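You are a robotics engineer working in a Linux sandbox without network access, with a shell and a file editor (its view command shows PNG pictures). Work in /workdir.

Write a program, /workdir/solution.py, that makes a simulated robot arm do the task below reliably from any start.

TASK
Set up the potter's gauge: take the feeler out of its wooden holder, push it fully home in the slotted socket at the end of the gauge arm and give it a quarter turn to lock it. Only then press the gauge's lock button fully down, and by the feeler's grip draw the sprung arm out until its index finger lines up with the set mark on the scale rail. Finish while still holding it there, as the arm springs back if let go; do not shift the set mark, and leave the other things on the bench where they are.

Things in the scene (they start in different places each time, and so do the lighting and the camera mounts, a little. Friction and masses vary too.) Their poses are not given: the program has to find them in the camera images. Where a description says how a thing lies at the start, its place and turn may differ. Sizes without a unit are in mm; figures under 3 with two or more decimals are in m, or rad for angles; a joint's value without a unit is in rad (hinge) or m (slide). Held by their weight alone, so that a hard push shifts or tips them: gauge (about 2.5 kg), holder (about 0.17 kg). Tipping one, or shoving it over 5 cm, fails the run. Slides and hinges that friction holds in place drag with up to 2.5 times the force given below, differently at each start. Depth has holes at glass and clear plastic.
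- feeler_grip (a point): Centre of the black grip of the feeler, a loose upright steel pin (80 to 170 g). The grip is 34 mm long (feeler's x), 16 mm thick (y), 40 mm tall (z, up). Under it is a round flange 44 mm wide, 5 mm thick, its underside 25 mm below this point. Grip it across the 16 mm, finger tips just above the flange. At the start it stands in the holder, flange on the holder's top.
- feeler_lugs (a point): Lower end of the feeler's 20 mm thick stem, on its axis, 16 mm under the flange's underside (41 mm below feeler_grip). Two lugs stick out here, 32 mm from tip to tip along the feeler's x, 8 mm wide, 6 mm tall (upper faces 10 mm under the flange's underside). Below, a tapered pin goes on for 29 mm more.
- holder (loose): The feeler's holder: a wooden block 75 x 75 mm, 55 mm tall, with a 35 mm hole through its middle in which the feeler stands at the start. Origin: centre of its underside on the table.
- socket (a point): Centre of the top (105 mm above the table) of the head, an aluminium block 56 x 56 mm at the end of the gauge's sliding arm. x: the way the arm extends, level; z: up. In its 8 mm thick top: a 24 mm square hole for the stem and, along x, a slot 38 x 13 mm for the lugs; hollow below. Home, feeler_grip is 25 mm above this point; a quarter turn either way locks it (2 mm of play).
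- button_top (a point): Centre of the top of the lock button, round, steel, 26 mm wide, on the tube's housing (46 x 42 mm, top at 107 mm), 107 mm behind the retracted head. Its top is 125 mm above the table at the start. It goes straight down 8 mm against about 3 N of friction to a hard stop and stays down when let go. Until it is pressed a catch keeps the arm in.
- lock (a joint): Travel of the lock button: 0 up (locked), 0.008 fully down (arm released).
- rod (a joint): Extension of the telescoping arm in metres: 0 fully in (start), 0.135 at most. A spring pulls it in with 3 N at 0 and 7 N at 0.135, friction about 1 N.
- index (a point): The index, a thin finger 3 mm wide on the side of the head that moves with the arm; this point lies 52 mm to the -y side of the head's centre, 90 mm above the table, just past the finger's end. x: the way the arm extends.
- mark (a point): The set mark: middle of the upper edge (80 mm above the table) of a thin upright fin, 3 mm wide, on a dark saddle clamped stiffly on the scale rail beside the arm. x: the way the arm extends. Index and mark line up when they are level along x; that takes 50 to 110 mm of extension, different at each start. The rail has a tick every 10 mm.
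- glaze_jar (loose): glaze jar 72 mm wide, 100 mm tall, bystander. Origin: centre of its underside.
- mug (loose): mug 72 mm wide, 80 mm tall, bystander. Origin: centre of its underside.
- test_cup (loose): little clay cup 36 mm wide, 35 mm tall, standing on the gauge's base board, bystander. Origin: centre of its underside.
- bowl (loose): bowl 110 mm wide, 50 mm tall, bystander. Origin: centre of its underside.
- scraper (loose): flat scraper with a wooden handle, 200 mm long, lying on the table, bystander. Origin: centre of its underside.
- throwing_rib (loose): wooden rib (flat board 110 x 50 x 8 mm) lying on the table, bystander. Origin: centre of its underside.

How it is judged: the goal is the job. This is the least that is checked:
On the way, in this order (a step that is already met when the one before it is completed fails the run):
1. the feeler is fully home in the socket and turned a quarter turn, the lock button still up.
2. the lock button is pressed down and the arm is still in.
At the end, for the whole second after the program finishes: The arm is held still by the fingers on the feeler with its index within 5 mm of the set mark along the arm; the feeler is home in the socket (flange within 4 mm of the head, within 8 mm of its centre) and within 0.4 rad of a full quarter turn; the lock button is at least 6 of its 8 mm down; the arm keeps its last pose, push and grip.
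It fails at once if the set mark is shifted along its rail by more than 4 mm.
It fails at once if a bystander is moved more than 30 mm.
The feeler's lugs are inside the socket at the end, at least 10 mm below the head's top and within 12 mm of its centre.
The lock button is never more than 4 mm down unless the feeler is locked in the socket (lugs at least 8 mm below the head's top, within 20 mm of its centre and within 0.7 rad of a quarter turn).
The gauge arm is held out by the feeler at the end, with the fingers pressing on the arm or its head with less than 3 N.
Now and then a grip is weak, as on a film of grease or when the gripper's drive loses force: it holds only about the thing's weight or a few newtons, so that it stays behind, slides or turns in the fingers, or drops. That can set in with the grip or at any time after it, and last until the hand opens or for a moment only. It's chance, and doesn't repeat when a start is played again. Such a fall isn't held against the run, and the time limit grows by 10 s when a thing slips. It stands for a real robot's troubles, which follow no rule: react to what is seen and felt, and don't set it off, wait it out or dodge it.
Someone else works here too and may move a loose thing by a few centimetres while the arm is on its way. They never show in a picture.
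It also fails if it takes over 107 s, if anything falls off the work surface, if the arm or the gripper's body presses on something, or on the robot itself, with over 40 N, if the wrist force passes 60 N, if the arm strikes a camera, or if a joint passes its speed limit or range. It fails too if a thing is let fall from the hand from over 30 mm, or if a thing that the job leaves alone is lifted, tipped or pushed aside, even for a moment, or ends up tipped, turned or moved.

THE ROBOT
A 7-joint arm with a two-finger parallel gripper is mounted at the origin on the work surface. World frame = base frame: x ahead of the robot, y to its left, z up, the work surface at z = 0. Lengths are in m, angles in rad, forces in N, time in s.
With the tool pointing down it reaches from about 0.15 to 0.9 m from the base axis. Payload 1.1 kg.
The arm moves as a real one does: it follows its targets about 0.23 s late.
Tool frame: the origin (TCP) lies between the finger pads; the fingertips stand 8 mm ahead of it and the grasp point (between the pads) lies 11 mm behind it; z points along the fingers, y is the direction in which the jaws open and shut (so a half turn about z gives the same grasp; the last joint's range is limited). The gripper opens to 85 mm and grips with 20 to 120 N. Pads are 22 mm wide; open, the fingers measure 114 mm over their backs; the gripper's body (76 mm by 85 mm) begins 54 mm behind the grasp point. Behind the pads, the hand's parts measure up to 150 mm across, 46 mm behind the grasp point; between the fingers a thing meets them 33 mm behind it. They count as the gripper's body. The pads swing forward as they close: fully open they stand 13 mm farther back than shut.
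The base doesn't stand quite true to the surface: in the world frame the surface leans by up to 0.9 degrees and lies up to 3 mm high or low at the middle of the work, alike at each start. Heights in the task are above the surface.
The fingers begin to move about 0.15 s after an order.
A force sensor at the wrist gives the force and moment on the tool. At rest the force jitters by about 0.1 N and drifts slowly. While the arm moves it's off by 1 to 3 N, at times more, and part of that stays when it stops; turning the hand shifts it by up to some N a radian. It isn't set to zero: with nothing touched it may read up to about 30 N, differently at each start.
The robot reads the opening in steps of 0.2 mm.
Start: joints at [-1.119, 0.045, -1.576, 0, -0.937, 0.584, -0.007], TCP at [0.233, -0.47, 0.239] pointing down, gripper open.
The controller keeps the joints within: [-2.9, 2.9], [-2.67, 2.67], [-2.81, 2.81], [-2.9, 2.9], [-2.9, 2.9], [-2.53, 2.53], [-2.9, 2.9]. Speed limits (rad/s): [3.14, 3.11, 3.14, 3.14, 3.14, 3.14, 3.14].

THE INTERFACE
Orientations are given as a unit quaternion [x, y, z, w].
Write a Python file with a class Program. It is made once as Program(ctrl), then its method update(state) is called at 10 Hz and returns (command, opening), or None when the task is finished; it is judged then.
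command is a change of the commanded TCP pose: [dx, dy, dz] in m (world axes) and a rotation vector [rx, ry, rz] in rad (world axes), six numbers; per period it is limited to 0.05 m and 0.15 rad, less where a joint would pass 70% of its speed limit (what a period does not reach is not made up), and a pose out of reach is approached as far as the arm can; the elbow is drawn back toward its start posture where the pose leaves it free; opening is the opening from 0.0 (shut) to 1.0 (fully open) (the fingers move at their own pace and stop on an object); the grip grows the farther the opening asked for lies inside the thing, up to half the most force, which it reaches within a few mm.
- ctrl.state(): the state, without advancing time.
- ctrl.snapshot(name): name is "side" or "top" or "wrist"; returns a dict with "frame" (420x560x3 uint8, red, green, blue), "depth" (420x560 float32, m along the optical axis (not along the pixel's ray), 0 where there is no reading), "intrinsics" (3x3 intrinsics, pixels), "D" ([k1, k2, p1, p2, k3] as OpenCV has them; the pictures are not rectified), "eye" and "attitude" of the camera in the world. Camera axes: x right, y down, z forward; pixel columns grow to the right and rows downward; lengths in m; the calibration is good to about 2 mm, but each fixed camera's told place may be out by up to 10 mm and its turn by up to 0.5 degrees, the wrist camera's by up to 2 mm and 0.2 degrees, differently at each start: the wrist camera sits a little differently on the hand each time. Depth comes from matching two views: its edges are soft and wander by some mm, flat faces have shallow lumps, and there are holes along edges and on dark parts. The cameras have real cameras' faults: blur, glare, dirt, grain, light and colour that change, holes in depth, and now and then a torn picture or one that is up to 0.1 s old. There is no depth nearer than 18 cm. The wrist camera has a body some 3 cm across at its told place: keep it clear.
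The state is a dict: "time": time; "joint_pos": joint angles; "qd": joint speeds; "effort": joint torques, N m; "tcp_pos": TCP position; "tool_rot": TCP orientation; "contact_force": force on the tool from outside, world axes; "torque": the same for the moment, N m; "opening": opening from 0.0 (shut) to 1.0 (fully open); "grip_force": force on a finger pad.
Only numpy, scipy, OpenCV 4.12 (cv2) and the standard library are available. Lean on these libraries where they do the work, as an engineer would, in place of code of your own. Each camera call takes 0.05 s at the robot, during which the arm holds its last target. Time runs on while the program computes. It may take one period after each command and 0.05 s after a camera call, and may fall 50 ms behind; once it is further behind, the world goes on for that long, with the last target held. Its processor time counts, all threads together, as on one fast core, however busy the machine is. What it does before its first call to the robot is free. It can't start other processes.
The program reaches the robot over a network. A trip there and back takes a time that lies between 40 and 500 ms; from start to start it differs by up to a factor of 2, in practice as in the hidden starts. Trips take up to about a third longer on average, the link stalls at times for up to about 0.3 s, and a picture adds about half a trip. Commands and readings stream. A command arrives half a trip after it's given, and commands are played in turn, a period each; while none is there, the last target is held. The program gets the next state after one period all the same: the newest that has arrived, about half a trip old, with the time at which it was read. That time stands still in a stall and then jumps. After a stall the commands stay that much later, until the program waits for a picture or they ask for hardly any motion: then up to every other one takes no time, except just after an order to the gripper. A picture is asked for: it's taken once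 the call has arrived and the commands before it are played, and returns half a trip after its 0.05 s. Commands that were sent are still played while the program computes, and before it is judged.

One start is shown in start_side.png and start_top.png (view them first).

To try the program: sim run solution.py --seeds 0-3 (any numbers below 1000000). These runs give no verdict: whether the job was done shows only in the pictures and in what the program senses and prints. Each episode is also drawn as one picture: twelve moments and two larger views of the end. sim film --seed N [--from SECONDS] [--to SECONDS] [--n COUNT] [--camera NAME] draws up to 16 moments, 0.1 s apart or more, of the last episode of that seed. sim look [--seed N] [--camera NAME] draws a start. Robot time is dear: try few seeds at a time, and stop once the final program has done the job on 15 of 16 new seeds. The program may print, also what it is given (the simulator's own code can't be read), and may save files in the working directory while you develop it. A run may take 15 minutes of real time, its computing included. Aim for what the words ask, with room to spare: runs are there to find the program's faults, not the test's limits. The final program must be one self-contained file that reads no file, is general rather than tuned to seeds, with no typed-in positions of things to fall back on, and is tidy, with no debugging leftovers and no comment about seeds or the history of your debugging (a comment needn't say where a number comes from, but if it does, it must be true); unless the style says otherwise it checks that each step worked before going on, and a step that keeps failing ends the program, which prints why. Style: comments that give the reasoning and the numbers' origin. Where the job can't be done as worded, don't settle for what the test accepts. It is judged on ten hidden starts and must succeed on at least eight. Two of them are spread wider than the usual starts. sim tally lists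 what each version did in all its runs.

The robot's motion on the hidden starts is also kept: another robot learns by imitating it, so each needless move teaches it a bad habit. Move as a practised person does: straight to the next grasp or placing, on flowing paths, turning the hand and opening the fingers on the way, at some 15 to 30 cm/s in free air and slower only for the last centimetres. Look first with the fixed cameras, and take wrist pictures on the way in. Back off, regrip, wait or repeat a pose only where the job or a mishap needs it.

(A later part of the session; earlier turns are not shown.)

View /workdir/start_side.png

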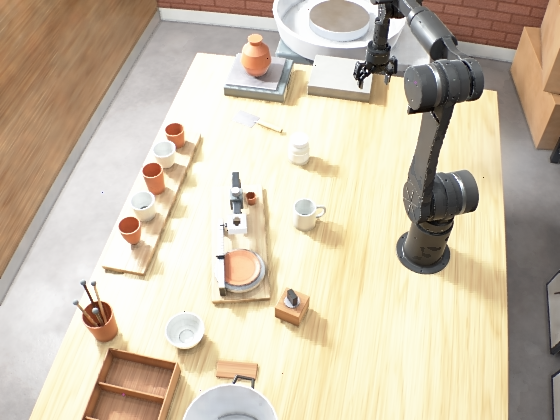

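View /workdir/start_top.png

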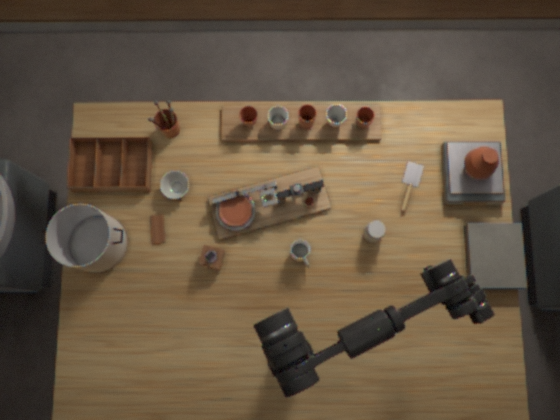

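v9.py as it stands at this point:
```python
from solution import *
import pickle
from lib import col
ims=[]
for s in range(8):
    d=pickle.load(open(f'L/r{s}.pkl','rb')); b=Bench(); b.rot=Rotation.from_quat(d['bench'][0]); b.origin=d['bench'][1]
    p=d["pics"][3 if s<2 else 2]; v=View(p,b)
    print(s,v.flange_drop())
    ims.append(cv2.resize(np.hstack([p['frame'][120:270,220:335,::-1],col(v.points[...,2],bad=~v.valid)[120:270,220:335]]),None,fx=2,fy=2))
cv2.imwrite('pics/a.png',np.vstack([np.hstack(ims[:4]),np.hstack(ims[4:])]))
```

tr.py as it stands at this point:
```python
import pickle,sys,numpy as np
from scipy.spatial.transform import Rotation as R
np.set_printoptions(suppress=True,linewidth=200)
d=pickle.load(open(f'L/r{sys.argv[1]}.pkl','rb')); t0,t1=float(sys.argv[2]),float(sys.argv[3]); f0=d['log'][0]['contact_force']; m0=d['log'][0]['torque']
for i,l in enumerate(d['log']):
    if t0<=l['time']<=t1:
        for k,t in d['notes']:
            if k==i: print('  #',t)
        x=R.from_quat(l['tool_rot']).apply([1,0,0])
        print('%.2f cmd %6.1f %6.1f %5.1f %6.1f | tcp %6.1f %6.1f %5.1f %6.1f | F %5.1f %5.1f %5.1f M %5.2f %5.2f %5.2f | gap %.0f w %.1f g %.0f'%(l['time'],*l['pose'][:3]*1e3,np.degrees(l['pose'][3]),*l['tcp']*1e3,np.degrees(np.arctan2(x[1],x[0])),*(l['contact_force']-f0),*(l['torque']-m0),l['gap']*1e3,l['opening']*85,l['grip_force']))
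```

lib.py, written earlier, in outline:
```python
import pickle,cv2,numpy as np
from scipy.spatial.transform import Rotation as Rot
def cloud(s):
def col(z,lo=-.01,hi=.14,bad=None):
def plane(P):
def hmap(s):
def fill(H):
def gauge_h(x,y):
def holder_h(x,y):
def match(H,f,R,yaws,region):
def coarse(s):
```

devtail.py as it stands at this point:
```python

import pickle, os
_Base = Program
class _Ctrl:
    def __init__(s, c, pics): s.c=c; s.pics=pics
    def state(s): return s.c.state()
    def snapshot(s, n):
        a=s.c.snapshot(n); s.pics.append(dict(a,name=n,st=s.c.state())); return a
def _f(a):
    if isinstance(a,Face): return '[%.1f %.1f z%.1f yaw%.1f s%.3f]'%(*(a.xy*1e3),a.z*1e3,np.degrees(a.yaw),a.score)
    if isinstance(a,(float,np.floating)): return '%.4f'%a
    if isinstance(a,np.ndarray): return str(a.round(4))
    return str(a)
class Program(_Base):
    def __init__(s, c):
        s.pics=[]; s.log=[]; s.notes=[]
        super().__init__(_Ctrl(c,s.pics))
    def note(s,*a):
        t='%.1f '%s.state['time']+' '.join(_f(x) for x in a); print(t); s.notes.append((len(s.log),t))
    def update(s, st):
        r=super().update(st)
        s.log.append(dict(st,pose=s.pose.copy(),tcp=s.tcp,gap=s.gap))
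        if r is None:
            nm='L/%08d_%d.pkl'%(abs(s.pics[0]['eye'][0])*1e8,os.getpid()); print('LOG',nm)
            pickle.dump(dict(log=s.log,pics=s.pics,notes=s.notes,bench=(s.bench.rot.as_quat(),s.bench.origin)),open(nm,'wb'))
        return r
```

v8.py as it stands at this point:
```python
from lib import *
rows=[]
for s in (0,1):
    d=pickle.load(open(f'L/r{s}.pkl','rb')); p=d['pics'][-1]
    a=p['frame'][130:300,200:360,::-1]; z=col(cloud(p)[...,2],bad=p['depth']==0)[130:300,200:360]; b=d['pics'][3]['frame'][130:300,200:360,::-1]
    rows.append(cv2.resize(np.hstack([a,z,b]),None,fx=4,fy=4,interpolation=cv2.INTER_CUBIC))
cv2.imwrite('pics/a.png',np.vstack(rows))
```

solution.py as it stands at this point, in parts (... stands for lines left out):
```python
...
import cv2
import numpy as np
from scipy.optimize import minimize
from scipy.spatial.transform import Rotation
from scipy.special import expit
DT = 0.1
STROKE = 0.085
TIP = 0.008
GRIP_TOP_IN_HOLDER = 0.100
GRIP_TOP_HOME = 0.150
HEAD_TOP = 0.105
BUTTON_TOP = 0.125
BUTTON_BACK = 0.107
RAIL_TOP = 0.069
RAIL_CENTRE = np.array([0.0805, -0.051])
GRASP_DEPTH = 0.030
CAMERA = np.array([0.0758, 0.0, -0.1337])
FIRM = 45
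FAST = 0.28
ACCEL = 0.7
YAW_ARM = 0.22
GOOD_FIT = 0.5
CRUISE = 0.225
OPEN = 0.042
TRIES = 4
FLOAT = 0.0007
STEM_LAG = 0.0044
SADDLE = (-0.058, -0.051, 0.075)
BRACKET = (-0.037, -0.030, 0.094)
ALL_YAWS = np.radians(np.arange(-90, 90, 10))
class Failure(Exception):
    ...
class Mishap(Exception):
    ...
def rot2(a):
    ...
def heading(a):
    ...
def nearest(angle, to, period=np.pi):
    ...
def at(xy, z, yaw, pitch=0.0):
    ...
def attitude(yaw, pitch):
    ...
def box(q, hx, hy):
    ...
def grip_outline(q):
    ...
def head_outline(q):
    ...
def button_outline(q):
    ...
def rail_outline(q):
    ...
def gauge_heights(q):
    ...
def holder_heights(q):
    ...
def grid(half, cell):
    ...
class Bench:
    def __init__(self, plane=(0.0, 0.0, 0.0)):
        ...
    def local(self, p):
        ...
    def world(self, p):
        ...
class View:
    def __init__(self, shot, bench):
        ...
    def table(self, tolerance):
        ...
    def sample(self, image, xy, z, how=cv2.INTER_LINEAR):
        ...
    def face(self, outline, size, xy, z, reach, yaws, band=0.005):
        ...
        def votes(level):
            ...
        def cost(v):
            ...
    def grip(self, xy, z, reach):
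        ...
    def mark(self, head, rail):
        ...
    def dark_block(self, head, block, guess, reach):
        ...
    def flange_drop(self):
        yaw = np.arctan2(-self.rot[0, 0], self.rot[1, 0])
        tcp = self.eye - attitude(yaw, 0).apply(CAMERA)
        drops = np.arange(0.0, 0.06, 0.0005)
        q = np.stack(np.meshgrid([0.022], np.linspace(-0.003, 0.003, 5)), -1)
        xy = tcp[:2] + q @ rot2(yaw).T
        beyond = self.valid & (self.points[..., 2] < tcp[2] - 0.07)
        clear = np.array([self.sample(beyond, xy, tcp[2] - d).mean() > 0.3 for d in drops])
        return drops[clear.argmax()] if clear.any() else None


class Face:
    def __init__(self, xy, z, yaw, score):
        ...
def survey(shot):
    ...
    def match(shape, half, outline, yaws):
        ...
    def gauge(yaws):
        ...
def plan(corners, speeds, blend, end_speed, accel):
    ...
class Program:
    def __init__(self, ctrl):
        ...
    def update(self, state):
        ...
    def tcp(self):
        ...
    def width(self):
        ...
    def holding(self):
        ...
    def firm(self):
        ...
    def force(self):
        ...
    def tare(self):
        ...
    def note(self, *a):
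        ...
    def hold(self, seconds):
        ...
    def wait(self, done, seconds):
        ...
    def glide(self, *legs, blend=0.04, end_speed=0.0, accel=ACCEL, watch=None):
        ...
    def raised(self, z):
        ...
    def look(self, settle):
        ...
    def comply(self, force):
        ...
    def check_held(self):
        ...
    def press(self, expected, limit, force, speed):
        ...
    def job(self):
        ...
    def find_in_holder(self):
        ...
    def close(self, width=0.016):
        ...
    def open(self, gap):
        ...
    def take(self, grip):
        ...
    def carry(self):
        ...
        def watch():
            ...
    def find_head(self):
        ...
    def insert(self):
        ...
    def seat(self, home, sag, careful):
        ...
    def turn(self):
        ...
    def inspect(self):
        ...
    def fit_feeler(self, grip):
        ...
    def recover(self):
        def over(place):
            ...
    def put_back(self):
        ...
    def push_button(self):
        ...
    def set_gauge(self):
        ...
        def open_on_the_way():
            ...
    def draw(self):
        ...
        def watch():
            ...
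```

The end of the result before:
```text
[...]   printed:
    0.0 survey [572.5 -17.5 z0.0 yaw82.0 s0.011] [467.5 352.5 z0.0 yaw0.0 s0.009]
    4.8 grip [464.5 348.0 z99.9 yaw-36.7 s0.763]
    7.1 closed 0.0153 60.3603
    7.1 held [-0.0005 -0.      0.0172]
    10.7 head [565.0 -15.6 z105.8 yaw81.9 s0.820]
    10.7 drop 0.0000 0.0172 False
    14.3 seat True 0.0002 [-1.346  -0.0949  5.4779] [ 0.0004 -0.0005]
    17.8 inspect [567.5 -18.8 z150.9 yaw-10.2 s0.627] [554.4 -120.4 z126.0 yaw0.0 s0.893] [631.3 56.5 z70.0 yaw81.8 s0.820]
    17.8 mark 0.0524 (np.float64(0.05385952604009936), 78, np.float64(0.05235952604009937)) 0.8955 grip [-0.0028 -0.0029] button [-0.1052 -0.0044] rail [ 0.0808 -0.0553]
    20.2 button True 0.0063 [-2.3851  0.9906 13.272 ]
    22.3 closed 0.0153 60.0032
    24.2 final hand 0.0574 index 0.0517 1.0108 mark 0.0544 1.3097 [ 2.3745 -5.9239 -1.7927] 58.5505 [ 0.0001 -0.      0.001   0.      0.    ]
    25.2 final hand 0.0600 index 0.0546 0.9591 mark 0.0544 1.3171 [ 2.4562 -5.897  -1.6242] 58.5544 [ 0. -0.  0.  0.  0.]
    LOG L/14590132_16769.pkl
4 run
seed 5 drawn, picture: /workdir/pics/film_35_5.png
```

```bash
cd /workdir; sed -i 's/np.arctan2(-self.rot\[0, 0\], self.rot\[1, 0\])/np.arctan2(self.rot[0, 0], -self.rot[1, 0])/' solution.py; python3 v9.py; python3 tr.py 4 11.2 26 | cut -c1-150
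python3 - <<'E'
s=open('devtail.py').read()
s=s.replace("        r=super().update(st)\n","        try: r=super().update(st)\n        except Exception:\n            import traceback; print(traceback.format_exc()); r=None\n")
open('devtail.py','w').write(s)
E
```

```bash
cd /workdir; sim film --seed 2 --from 23.5 --to 24.3 --n 2 --camera wrist
```

```text
0 0.0135
1 0.0225
2 0.023
3 0.0145
4 0.0155
5 0.016
6 0.0145
7 0.015
11.27 cmd  627.7  -34.9 179.4 -104.8 | tcp  631.3   -4.6 215.6 -104.1 | F  -0.1   0.6  -1.3 M -0.01  0.04  0.08 | gap 0 w 15.3 g 59
11.37 cmd  627.5  -36.8 173.3 -104.9 | tcp  632.0   -7.5 214.6 -104.1 | F  -0.8   0.9  -1.0 M -0.01  0.05  0.08 | gap 0 w 15.3 g 59
11.47 cmd  627.5  -37.6 167.0 -104.9 | tcp  631.9  -13.2 208.8 -104.3 | F   0.6   0.7  -1.8 M -0.02  0.02  0.09 | gap 0 w 15.3 g 59
11.57 cmd  627.4  -37.6 160.6 -104.9 | tcp  630.2  -20.9 199.6 -104.5 | F  -0.4   0.0  -2.2 M -0.06  0.04  0.09 | gap 0 w 15.3 g 59
11.67 cmd  627.4  -37.6 154.2 -104.9 | tcp  628.8  -28.1 190.3 -104.7 | F   0.6   0.3  -2.0 M -0.08  0.04  0.08 | gap 0 w 15.3 g 59
11.77 cmd  627.4  -37.6 147.9 -104.9 | tcp  628.1  -32.9 182.3 -104.8 | F   0.1   0.0  -2.1 M -0.06  0.06  0.09 | gap 0 w 15.3 g 59
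11.87 cmd  627.4  -37.6 143.3 -104.9 | tcp  627.9  -35.6 175.5 -104.9 | F  -0.4  -0.2  -1.2 M -0.06  0.04  0.08 | gap 0 w 15.3 g 59
11.97 cmd  627.4  -37.6 143.3 -104.9 | tcp  627.8  -36.9 169.1 -104.9 | F   0.1   0.0  -0.8 M -0.06  0.06  0.09 | gap 0 w 15.3 g 59
12.07 cmd  627.4  -37.6 143.3 -104.9 | tcp  627.8  -37.4 162.6 -104.9 | F  -0.0   0.4  -1.7 M -0.05  0.04  0.09 | gap 0 w 15.3 g 59
12.17 cmd  627.4  -37.6 143.3 -104.9 | tcp  627.7  -37.7 156.2 -104.9 | F  -0.2   0.3  -1.0 M -0.03  0.04  0.08 | gap 0 w 15.3 g 59
12.27 cmd  627.4  -37.6 141.5 -104.9 | tcp  627.5  -37.8 150.5 -104.9 | F   0.1   0.8  -2.0 M -0.06  0.04  0.07 | gap 0 w 15.3 g 59
12.37 cmd  627.4  -37.6 139.7 -104.9 | tcp  627.3  -37.9 146.8 -104.9 | F   0.2  -0.2  -1.4 M -0.05  0.05  0.10 | gap 0 w 15.3 g 59
12.47 cmd  627.4  -37.6 137.9 -104.9 | tcp  627.5  -38.0 145.3 -104.9 | F  -0.2   0.2  -1.5 M -0.04  0.04  0.08 | gap 0 w 15.3 g 59
12.57 cmd  627.4  -37.6 136.1 -104.9 | tcp  627.7  -38.0 144.7 -104.9 | F  -0.1   0.3  -1.4 M -0.06  0.06  0.08 | gap 0 w 15.3 g 59
12.67 cmd  627.4  -37.6 134.3 -104.9 | tcp  627.8  -38.1 143.9 -104.9 | F   0.1   0.5  -1.3 M -0.05  0.06  0.09 | gap 0 w 15.3 g 59
12.77 cmd  627.4  -37.6 132.5 -104.9 | tcp  627.8  -38.1 142.4 -104.9 | F  -0.1   0.4  -1.4 M -0.04  0.05  0.08 | gap 0 w 15.3 g 59
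12.87 cmd  627.4  -37.6 130.7 -104.9 | tcp  627.6  -38.1 140.7 -104.9 | F   0.1   0.4  -1.5 M -0.04  0.07  0.08 | gap 0 w 15.3 g 59
12.97 cmd  627.4  -37.6 128.9 -104.9 | tcp  627.6  -38.1 138.9 -104.9 | F  -0.1   0.3  -1.2 M -0.06  0.05  0.08 | gap 0 w 15.3 g 59
13.07 cmd  627.4  -37.6 127.1 -104.9 | tcp  627.6  -38.1 137.1 -104.9 | F  -0.1   0.3  -1.4 M -0.04  0.04  0.09 | gap 0 w 15.3 g 59
13.17 cmd  627.4  -37.6 125.4 -104.9 | tcp  627.6  -38.1 135.4 -104.9 | F   0.1   0.3  -1.7 M -0.04  0.05  0.10 | gap 0 w 15.3 g 59
13.27 cmd  627.4  -37.6 124.3 -104.9 | tcp  627.6  -38.1 133.6 -104.9 | F  -0.2   0.5  -1.2 M -0.02  0.03  0.06 | gap 0 w 15.3 g 59
13.37 cmd  627.4  -37.6 123.9 -104.9 | tcp  627.6  -38.1 131.8 -104.9 | F  -0.3   0.7  -1.4 M -0.03  0.03  0.08 | gap 0 w 15.3 g 59
13.47 cmd  627.4  -37.6 123.5 -104.9 | tcp  627.6  -38.1 130.1 -104.9 | F   0.0   0.2  -1.4 M -0.04  0.03  0.10 | gap 0 w 15.3 g 59
13.57 cmd  627.4  -37.6 123.1 -104.9 | tcp  627.6  -38.2 128.3 -104.9 | F  -0.0   0.4  -1.8 M -0.04  0.04  0.08 | gap 0 w 15.3 g 59
13.67 cmd  627.4  -37.6 122.7 -104.9 | tcp  627.5  -38.2 126.7 -104.9 | F  -0.3   0.6  -1.3 M -0.03  0.06  0.08 | gap 0 w 15.3 g 59
13.77 cmd  627.4  -37.6 122.3 -104.9 | tcp  627.5  -38.2 125.6 -104.9 | F  -0.3   0.2  -1.7 M -0.04  0.04  0.10 | gap 0 w 15.3 g 59
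13.87 cmd  627.4  -37.6 121.9 -104.9 | tcp  627.6  -38.2 124.9 -104.9 | F   0.0   0.2  -1.8 M -0.06  0.02  0.08 | gap 0 w 15.3 g 59
13.97 cmd  627.4  -37.6 121.5 -104.9 | tcp  627.6  -38.2 124.6 -104.9 | F  -0.6   0.4   1.7 M -0.05  0.11  0.08 | gap 0 w 15.3 g 59
14.07 cmd  627.4  -37.6 121.1 -104.9 | tcp  627.8  -38.2 124.6 -104.9 | F  -0.3   0.5   0.7 M -0.04  0.12  0.06 | gap 0 w 15.3 g 59
  # 14.2 seat True 0.0002 [-1.3249  0.1506  7.1547] [ 0.0005 -0.0006]
14.17 cmd  627.5  -37.6 125.2 -104.1 | tcp  627.9  -38.2 124.5 -104.9 | F  -1.6   0.5   5.7 M -0.03  0.28  0.09 | gap 0 w 15.3 g 60
14.27 cmd  627.5  -37.6 125.2 -101.5 | tcp  628.0  -38.2 124.5 -104.9 | F  -2.3   0.7   8.0 M  0.00  0.39  0.08 | gap 0 w 15.3 g 60
14.37 cmd  627.5  -37.6 125.2  -97.3 | tcp  628.3  -38.2 124.5 -104.9 | F  -2.2   0.4   9.0 M -0.06  0.36  0.08 | gap 0 w 15.3 g 60
14.47 cmd  627.5  -37.6 125.2  -91.4 | tcp  628.4  -38.2 124.5 -104.9 | F  -2.6   0.3  10.3 M -0.06  0.38  0.07 | gap 0 w 15.3 g 60
14.57 cmd  627.6  -37.6 125.2  -84.4 | tcp  628.4  -38.3 124.5 -104.5 | F  -0.9  -0.4   9.2 M -0.22  0.09  0.06 | gap 0 w 15.3 g 60
14.67 cmd  627.6  -37.5 125.2  -77.4 | tcp  628.4  -38.3 124.5 -103.3 | F  -0.2  -0.7   8.6 M -0.28 -0.03  0.05 | gap 0 w 15.3 g 60
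14.77 cmd  627.7  -37.5 125.2  -70.4 | tcp  628.5  -38.3 124.5 -100.9 | F   0.1  -1.3   8.3 M -0.30 -0.07  0.06 | gap 0 w 15.3 g 60
14.87 cmd  627.8  -37.5 125.2  -63.4 | tcp  628.5  -38.3 124.5  -97.0 | F   0.5  -0.8   8.0 M -0.28 -0.07  0.01 | gap 0 w 15.3 g 60
14.97 cmd  627.8  -37.4 125.2  -56.4 | tcp  628.5  -38.3 124.5  -91.8 | F  -0.8  -0.4   8.0 M -0.26 -0.08  0.04 | gap 0 w 15.3 g 60
15.07 cmd  627.9  -37.4 125.2  -49.4 | tcp  628.4  -38.3 124.5  -85.7 | F  -0.5  -0.8   7.7 M -0.23 -0.05  0.03 | gap 0 w 15.3 g 60
15.17 cmd  627.9  -37.4 125.2  -42.4 | tcp  628.4  -38.3 124.5  -79.1 | F  -0.1  -1.1   7.5 M -0.20 -0.07 -0.01 | gap 0 w 15.3 g 60
15.27 cmd  628.0  -37.3 125.2  -35.4 | tcp  628.4  -38.3 124.5  -72.3 | F  -0.0  -1.1   8.8 M -0.17 -0.09 -0.01 | gap 0 w 15.3 g 60
15.37 cmd  628.0  -37.3 125.2  -28.4 | tcp  628.5  -38.2 124.5  -65.4 | F   0.8  -1.3   7.9 M -0.15 -0.09 -0.04 | gap 0 w 15.3 g 60
15.47 cmd  628.0  -37.3 125.2  -22.5 | tcp  628.4  -38.2 124.5  -58.4 | F  -0.7   0.1   8.5 M -0.09 -0.09 -0.07 | gap 0 w 15.3 g 60
15.57 cmd  628.1  -37.3 125.2  -18.3 | tcp  628.4  -38.2 124.5  -51.5 | F  -0.3  -0.7   8.0 M -0.05 -0.07 -0.08 | gap 0 w 15.3 g 60
15.67 cmd  628.1  -37.3 125.2  -15.8 | tcp  628.4  -38.2 124.5  -44.4 | F   0.4  -0.6   7.6 M -0.04 -0.09 -0.14 | gap 0 w 15.3 g 60
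15.77 cmd  628.1  -37.3 125.2  -14.9 | tcp  628.4  -38.2 124.5  -37.5 | F  -0.1  -0.4   7.8 M -0.03 -0.07 -0.14 | gap 0 w 15.3 g 60
15.87 cmd  628.1  -37.3 125.2  -14.9 | tcp  628.4  -38.2 124.5  -30.9 | F   0.9  -0.8   8.3 M -0.01 -0.07 -0.16 | gap 0 w 15.3 g 60
15.97 cmd  628.1  -37.3 125.2  -14.9 | tcp  628.4  -38.2 124.5  -25.3 | F  -0.1   0.1   7.5 M -0.01 -0.04 -0.19 | gap 42 w 15.3 g 60
16.07 cmd  628.1  -37.3 125.2  -14.9 | tcp  628.4  -38.2 124.5  -20.9 | F  -0.7  -0.2   8.1 M  0.01 -0.06 -0.21 | gap 42 w 15.3 g 60
16.17 cmd  628.1  -37.3 128.5  -14.9 | tcp  628.4  -38.2 124.5  -18.0 | F  -0.1   0.0   8.2 M  0.02 -0.06 -0.22 | gap 42 w 15.3 g 60
16.27 cmd  628.1  -37.3 138.2  -14.9 | tcp  628.4  -38.2 124.5  -16.4 | F  -0.0  -0.3   8.0 M  0.01 -0.04 -0.24 | gap 42 w 15.3 g 60
16.37 cmd  628.1  -37.3 154.4  -14.9 | tcp  628.3  -38.2 124.2  -15.6 | F   0.2  -0.1  -0.9 M  0.03 -0.02 -0.19 | gap 42 w 19.9 g 0
16.47 cmd  627.7  -38.7 173.6  -14.9 | tcp  628.3  -38.2 124.3  -15.2 | F  -0.2  -0.2   0.1 M  0.03  0.02 -0.20 | gap 42 w 34.8 g 0
16.57 cmd  625.2  -47.7 190.2  -14.9 | tcp  628.1  -38.2 124.3  -15.0 | F   0.5  -0.6   0.3 M  0.04 -0.03 -0.21 | gap 42 w 41.9 g 0
16.67 cmd  619.9  -67.0 197.6  -14.9 | tcp  626.6  -38.1 126.4  -15.0 | F   0.5  -0.6  -0.9 M  0.04  0.02 -0.20 | gap 42 w 41.9 g 0
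16.77 cmd  615.6  -82.6 198.9  -14.9 | tcp  626.7  -38.1 136.3  -14.9 | F   0.9  -0.0  -0.5 M  0.04 -0.02 -0.22 | gap 42 w 41.9 g 0
16.87 cmd  613.0  -92.0 199.7  -14.9 | tcp  627.9  -38.2 152.2  -14.9 | F   0.3   1.2  -0.0 M  0.06 -0.01 -0.21 | gap 42 w 41.9 g 0
16.97 cmd  612.2  -95.1 200.0  -14.9 | tcp  627.9  -41.5 169.7  -14.8 | F   0.4   0.5   0.7 M  0.08 -0.03 -0.23 | gap 42 w 41.9 g 0
17.07 cmd  612.2  -95.1 200.0  -14.9 | tcp  626.0  -50.9 184.1  -14.8 | F   1.2   0.4   0.9 M  0.07 -0.00 -0.19 | gap 42 w 41.9 g 0
17.17 cmd  612.2  -95.1 200.0  -14.9 | tcp  622.0  -64.7 192.7  -14.9 | F   0.0   0.4   0.8 M  0.03  0.00 -0.20 | gap 42 w 41.9 g 0
  # 17.6 inspect [629.6 -39.6 z152.1 yaw-17.8 s0.700] [602.1 -139.9 z127.2 yaw0.0 s0.914] [700.0 27.0 z71.1 yaw74.9 s0.822]
  # 17.6 mark 0.0833 (np.float64(0.08650896326899835), 106, np.float64(0.08325896326899836)) 0.6638 grip [-0.0019 -0.0025] button [-0.1059 -0.0022] ra
17.27 cmd  611.6  -97.7 198.0  -14.9 | tcp  613.6  -94.0 201.2  -15.0 | F   0.1  -1.1   0.6 M -0.00  0.01 -0.20 | gap 0 w 41.9 g 0
17.78 cmd  609.8 -105.4 192.0  -14.9 | tcp  613.4  -94.7 201.5  -14.9 | F   0.4  -0.1   0.0 M  0.02 -0.01 -0.22 | gap 0 w 41.9 g 0
17.88 cmd  607.0 -118.3 182.0  -14.9 | tcp  613.4  -94.9 201.6  -14.9 | F   0.3   0.1   0.0 M  0.05  0.00 -0.20 | gap 0 w 41.9 g 0
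17.98 cmd  604.3 -130.4 170.9  -14.9 | tcp  613.0  -95.1 201.3  -14.9 | F   0.5  -0.0   0.0 M  0.05 -0.01 -0.20 | gap 0 w 41.9 g 0
18.08 cmd  602.8 -136.7 162.3  -14.9 | tcp  612.0  -96.1 200.3  -14.9 | F   0.9  -0.2   0.3 M  0.04 -0.02 -0.20 | gap 0 w 36.1 g 0
18.18 cmd  602.2 -139.8 153.1  -14.9 | tcp  609.6  -99.5 197.9  -14.8 | F   0.3  -0.1   0.1 M  0.03 -0.03 -0.20 | gap 0 w 21.4 g 0
18.28 cmd  602.1 -139.9 143.4  -14.9 | tcp  608.4 -107.1 193.6  -14.9 | F  -0.0   0.2  -0.8 M  0.06  0.00 -0.21 | gap 0 w 6.5 g 0
18.38 cmd  602.1 -139.9 137.2  -14.9 | tcp  607.0 -117.4 185.6  -14.9 | F  -0.2  -0.6  -0.3 M  0.05  0.01 -0.21 | gap 0 w 0.0 g 0
18.48 cmd  602.1 -139.9 137.2  -14.9 | tcp  604.9 -126.8 175.2  -15.0 | F   0.4  -0.1  -0.2 M  0.02  0.01 -0.20 | gap 0 w 0.0 g 0
18.58 cmd  602.1 -139.9 137.2  -14.9 | tcp  603.4 -133.6 165.1  -15.0 | F  -0.8  -0.5  -0.5 M  0.01 -0.01 -0.18 | gap 0 w 0.0 g 0
18.68 cmd  602.1 -139.9 137.2  -14.9 | tcp  602.7 -137.3 155.5  -15.0 | F  -0.6   0.4  -0.1 M  0.03  0.01 -0.22 | gap 0 w 0.0 g 0
18.78 cmd  602.1 -139.9 137.1  -14.9 | tcp  602.3 -138.7 147.1  -14.9 | F  -0.2  -0.6  -1.0 M  0.03 -0.00 -0.22 | gap 0 w 0.0 g 0
18.88 cmd  602.1 -139.9 134.6  -14.9 | tcp  602.0 -139.2 141.8  -14.9 | F  -0.1  -0.9  -0.1 M  0.02  0.00 -0.21 | gap 0 w 0.0 g 0
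18.98 cmd  602.1 -139.9 132.1  -14.9 | tcp  602.2 -139.6 139.7  -14.9 | F   0.3  -0.4   0.1 M  0.04 -0.01 -0.20 | gap 0 w 0.0 g 0
19.08 cmd  602.1 -139.9 129.6  -14.9 | tcp  602.4 -140.0 139.0  -14.9 | F   0.4  -0.3   0.1 M  0.04  0.00 -0.19 | gap 0 w 0.0 g 0
19.18 cmd  602.1 -139.9 128.5  -14.9 | tcp  602.5 -140.2 138.5  -14.9 | F   0.2  -0.0   0.1 M  0.05 -0.01 -0.20 | gap 0 w 0.0 g 0
19.28 cmd  602.1 -139.9 127.8  -14.9 | tcp  602.6 -140.3 137.8  -14.9 | F  -0.4   0.3   3.0 M  0.12  0.11 -0.21 | gap 0 w 0.0 g 1
19.38 cmd  602.1 -139.9 126.0  -14.9 | tcp  602.6 -140.3 136.0  -14.9 | F  -0.5   0.5   3.3 M  0.17  0.11 -0.21 | gap 0 w 0.0 g 1
19.48 cmd  602.1 -139.9 125.6  -14.9 | tcp  602.6 -140.3 133.5  -14.9 | F  -0.1   0.5   2.9 M  0.20  0.03 -0.20 | gap 0 w 0.0 g 1
19.58 cmd  602.1 -139.9 125.2  -14.9 | tcp  602.5 -140.3 131.4  -14.9 | F   0.2   0.5   3.0 M  0.21 -0.02 -0.23 | gap 0 w 0.0 g 1
19.68 cmd  602.1 -139.9 124.8  -14.9 | tcp  602.6 -140.3 130.2  -14.9 | F  -0.5   0.9   9.4 M  0.28  0.18 -0.21 | gap 0 w 0.0 g 4
  # 19.8 button True 0.0050 [-2.2574  1.8147 12.613 ]
19.78 cmd  602.1 -139.9 128.0  -14.9 | tcp  602.7 -140.4 130.2  -14.9 | F  -1.9   1.5  12.8 M  0.34  0.41 -0.20 | gap 0 w 0.0 g 6
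19.88 cmd  602.1 -139.9 137.7  -14.9 | tcp  602.8 -140.4 130.1  -14.9 | F  -3.0   1.6  17.3 M  0.40  0.66 -0.19 | gap 0 w 0.0 g 9
19.98 cmd  602.1 -139.9 153.7  -14.9 | tcp  602.8 -140.4 130.1  -14.9 | F  -4.1   2.1  20.0 M  0.45  0.89 -0.21 | gap 0 w 0.0 g 10
20.08 cmd  603.4 -135.3 171.9  -14.9 | tcp  602.9 -140.4 130.1  -14.9 | F  -4.4   2.1  22.4 M  0.48  0.93 -0.22 | gap 42 w 0.0 g 11
20.18 cmd  607.8 -119.1 182.8  -14.9 | tcp  602.9 -140.4 130.1  -14.9 | F  -4.5   2.1  22.5 M  0.47  0.95 -0.21 | gap 42 w 0.0 g 11
20.28 cmd  614.6  -94.5 185.0  -14.9 | tcp  602.8 -140.4 130.2  -14.9 | F  -2.8   1.6  12.8 M  0.40  0.63 -0.21 | gap 42 w 0.0 g 6
20.38 cmd  621.1  -70.6 184.6  -14.9 | tcp  601.0 -140.0 132.9  -14.9 | F   0.7  -0.1  -1.2 M  0.05 -0.01 -0.21 | gap 42 w 0.0 g 0
20.48 cmd  625.7  -53.6 179.9  -14.9 | tcp  600.4 -139.5 146.1  -15.0 | F  -0.8  -1.8   0.4 M -0.01  0.02 -0.19 | gap 42 w 4.8 g 0
20.58 cmd  628.3  -44.3 171.4  -14.9 | tcp  604.4 -134.0 163.5  -15.2 | F   0.1  -2.5   0.4 M -0.03  0.02 -0.22 | gap 42 w 19.4 g 0
20.68 cmd  629.4  -40.1 159.9  -14.9 | tcp  609.7 -119.6 175.8  -15.1 | F  -0.2  -1.5   1.4 M -0.00  0.01 -0.21 | gap 42 w 34.3 g 0
20.78 cmd  629.6  -39.6 147.5  -14.9 | tcp  615.1  -99.4 181.8  -15.0 | F  -0.4  -0.2   0.0 M  0.03  0.00 -0.22 | gap 42 w 41.9 g 0
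20.88 cmd  629.6  -39.6 135.0  -14.9 | tcp  620.5  -79.3 185.0  -14.9 | F   0.0   0.2   0.7 M  0.05  0.00 -0.21 | gap 42 w 41.9 g 0
20.98 cmd  629.6  -39.6 125.4  -14.9 | tcp  623.3  -62.8 181.9  -14.8 | F   0.3   0.0  -0.1 M  0.06  0.02 -0.22 | gap 42 w 41.9 g 0
21.08 cmd  629.6  -39.6 122.1  -14.9 | tcp  626.9  -51.9 175.2  -14.8 | F   0.5   0.8   0.3 M  0.07  0.00 -0.20 | gap 42 w 41.9 g 0
21.18 cmd  629.6  -39.6 122.1  -14.9 | tcp  630.0  -46.1 165.1  -14.8 | F   0.2   0.8  -0.1 M  0.03 -0.02 -0.22 | gap 0 w 41.9 g 0
21.28 cmd  629.6  -39.6 122.1  -14.9 | tcp  629.8  -43.3 152.1  -14.9 | F   0.5   0.4   0.1 M  0.05 -0.02 -0.21 | gap 0 w 41.9 g 0
21.38 cmd  629.6  -39.6 122.1  -14.9 | tcp  629.3  -42.1 140.0  -14.9 | F   0.7  -0.3   0.2 M  0.03 -0.02 -0.19 | gap 0 w 41.9 g 0
21.48 cmd  629.6  -39.6 122.1  -14.9 | tcp  629.0  -41.5 131.2  -14.9 | F  -0.1   0.2   0.1 M  0.04 -0.02 -0.19 | gap 0 w 41.9 g 0
21.58 cmd  629.6  -39.6 122.1  -14.9 | tcp  629.2  -41.0 126.5  -14.9 | F  -0.6  -0.1   0.1 M  0.04  0.00 -0.21 | gap 0 w 37.4 g 0
21.68 cmd  629.6  -39.6 122.1  -14.9 | tcp  629.6  -40.6 124.7  -14.9 | F   0.2   0.1   0.1 M  0.05 -0.00 -0.22 | gap 0 w 22.5 g 0
  # 21.8 closed 0.0153 59.1861
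21.78 cmd  630.4  -36.3 125.3  -14.9 | tcp  630.0  -40.4 124.5  -14.9 | F  -0.9  -0.6   5.9 M -0.17  0.28 -0.22 | gap 0 w 15.3 g 59
21.88 cmd  632.7  -28.0 125.4  -14.9 | tcp  630.0  -40.4 124.5  -14.9 | F  -1.0  -0.7   7.2 M -0.16  0.30 -0.21 | gap 0 w 15.3 g 59
21.98 cmd  635.0  -19.4 125.5  -14.9 | tcp  630.0  -40.4 124.5  -14.9 | F  -1.5  -0.6   7.4 M -0.15  0.37 -0.22 | gap 0 w 15.3 g 59
22.08 cmd  637.3  -10.8 125.6  -14.9 | tcp  630.0  -40.3 124.5  -14.9 | F  -1.2  -1.6   7.2 M -0.34  0.30 -0.20 | gap 0 w 15.3 g 59
22.18 cmd  639.6   -2.3 125.6  -14.9 | tcp  630.2  -39.4 124.5  -15.0 | F   0.3  -1.7   5.9 M -0.38  0.13 -0.20 | gap 0 w 15.3 g 59
22.28 cmd  642.0    6.3 125.7  -14.9 | tcp  630.5  -35.8 124.5  -15.0 | F   0.2  -2.6   6.5 M -0.40  0.17 -0.19 | gap 0 w 15.3 g 59
22.38 cmd  644.3   14.9 125.7  -14.9 | tcp  632.1  -30.0 124.5  -15.0 | F   1.1  -4.5   4.6 M -0.80  0.25 -0.18 | gap 0 w 15.3 g 59
22.48 cmd  646.6   23.5 125.7  -14.9 | tcp  633.9  -22.8 124.5  -15.0 | F   0.2  -4.8   2.4 M -1.02  0.09 -0.17 | gap 0 w 15.3 g 59
22.58 cmd  648.9   32.1 125.7  -14.9 | tcp  636.0  -14.7 124.4  -15.0 | F   0.5  -5.8   2.0 M -1.03  0.10 -0.17 | gap 0 w 15.3 g 59
22.68 cmd  650.6   38.4 125.7  -14.9 | tcp  638.1   -6.4 124.4  -15.0 | F   0.2  -6.7   2.1 M -1.06  0.07 -0.16 | gap 0 w 15.3 g 59
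22.78 cmd  651.7   42.3 125.8  -14.9 | tcp  640.3    2.0 124.4  -15.0 | F  -1.1  -6.0   2.6 M -1.11  0.08 -0.18 | gap 0 w 15.3 g 59
22.88 cmd  652.7   46.1 125.8  -14.9 | tcp  642.5   10.4 124.3  -15.0 | F  -0.2  -7.2   2.3 M -1.18  0.10 -0.16 | gap 0 w 15.3 g 59
22.98 cmd  653.4   48.8 125.8  -14.9 | tcp  644.6   18.8 124.3  -15.0 | F  -0.8  -7.1   2.1 M -1.20  0.14 -0.18 | gap 0 w 15.3 g 59
23.08 cmd  653.4   48.8 125.8  -14.9 | tcp  646.6   26.6 124.3  -15.0 | F  -1.4  -6.4   2.2 M -1.18  0.15 -0.17 | gap 0 w 15.3 g 59
23.18 cmd  653.4   48.8 125.8  -14.9 | tcp  648.3   33.0 124.3  -15.0 | F  -0.7  -6.0   1.9 M -1.19  0.14 -0.17 | gap 0 w 15.3 g 59
23.28 cmd  653.4   48.8 125.8  -14.9 | tcp  649.6   38.0 124.2  -15.0 | F  -0.5  -6.2   2.4 M -1.22  0.16 -0.16 | gap 0 w 15.3 g 59
23.38 cmd  653.4   48.8 125.8  -14.9 | tcp  650.6   41.9 124.2  -15.0 | F  -0.9  -6.6   2.2 M -1.19  0.18 -0.17 | gap 0 w 15.3 g 59
  # 23.8 final hand 0.0870 index 0.0806 0.2533 mark 0.0865 0.8989 [-1.083  -7.1498  2.3923] 58.8602 [0.     0.     0.0006 0.     0.    ]
23.48 cmd  653.9   50.5 125.8  -14.9 | tcp  651.7   46.5 124.2  -15.0 | F  -0.9  -6.4   2.5 M -1.17  0.18 -0.17 | gap 0 w 15.3 g 59
23.94 cmd  654.5   52.8 125.8  -14.9 | tcp  651.8   46.5 124.2  -15.0 | F  -1.0  -6.4   2.3 M -1.17  0.16 -0.16 | gap 0 w 15.3 g 59
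24.04 cmd  655.0   54.5 125.8  -14.9 | tcp  651.8   46.6 124.2  -15.0 | F  -0.8  -6.3   2.3 M -1.17  0.17 -0.17 | gap 0 w 15.3 g 59
24.14 cmd  655.0   54.5 125.8  -14.9 | tcp  651.8   46.6 124.2  -15.0 | F  -0.8  -6.5   2.2 M -1.20  0.16 -0.16 | gap 0 w 15.3 g 59
24.24 cmd  655.0   54.5 125.8  -14.9 | tcp  651.9   47.1 124.2  -15.0 | F  -0.8  -6.6   2.0 M -1.21  0.13 -0.16 | gap 0 w 15.3 g 59
24.34 cmd  655.0   54.5 125.8  -14.9 | tcp  652.3   48.4 124.2  -15.0 | F  -0.9  -6.9   2.1 M -1.22  0.19 -0.17 | gap 0 w 15.3 g 59
24.44 cmd  655.0   54.5 125.8  -14.9 | tcp  652.7   50.0 124.2  -15.0 | F  -0.8  -6.6   2.2 M -1.23  0.17 -0.18 | gap 0 w 15.3 g 59
  # 24.9 final hand 0.0929 index 0.0865 0.3078 mark 0.0865 0.8875 [-1.1837 -7.3989  2.3627] 58.8656 [0. 0. 0. 0. 0.]
24.54 cmd  655.0   54.5 125.8  -14.9 | tcp  653.2   52.1 124.2  -15.0 | F  -1.2  -6.3   2.4 M -1.20  0.19 -0.17 | gap 0 w 15.3 g 59
```

```text
picture: /workdir/pics/part_0_2.png
```

View /workdir/pics/part_0_2.png

```bash
cd /workdir; cat > v8.py <<'E'
from lib import *
import sys
ims=[]
for s in sys.argv[1:]:
    d=pickle.load(open(f'L/r{s}.pkl','rb')); p=d['pics'][-1]
    im=cv2.resize(p['frame'][135:235,230:330,::-1],None,fx=4,fy=4,interpolation=cv2.INTER_CUBIC); cv2.putText(im,s,(5,25),0,.9,(0,0,255),2); ims.append(im)
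while len(ims)%4: ims.append(ims[0]*0)
cv2.imwrite('pics/a.png',np.vstack([np.hstack(ims[i:i+4]) for i in range(0,len(ims),4)]))
E
python3 v8.py 3 4 5
```

View /workdir/pics/a.png

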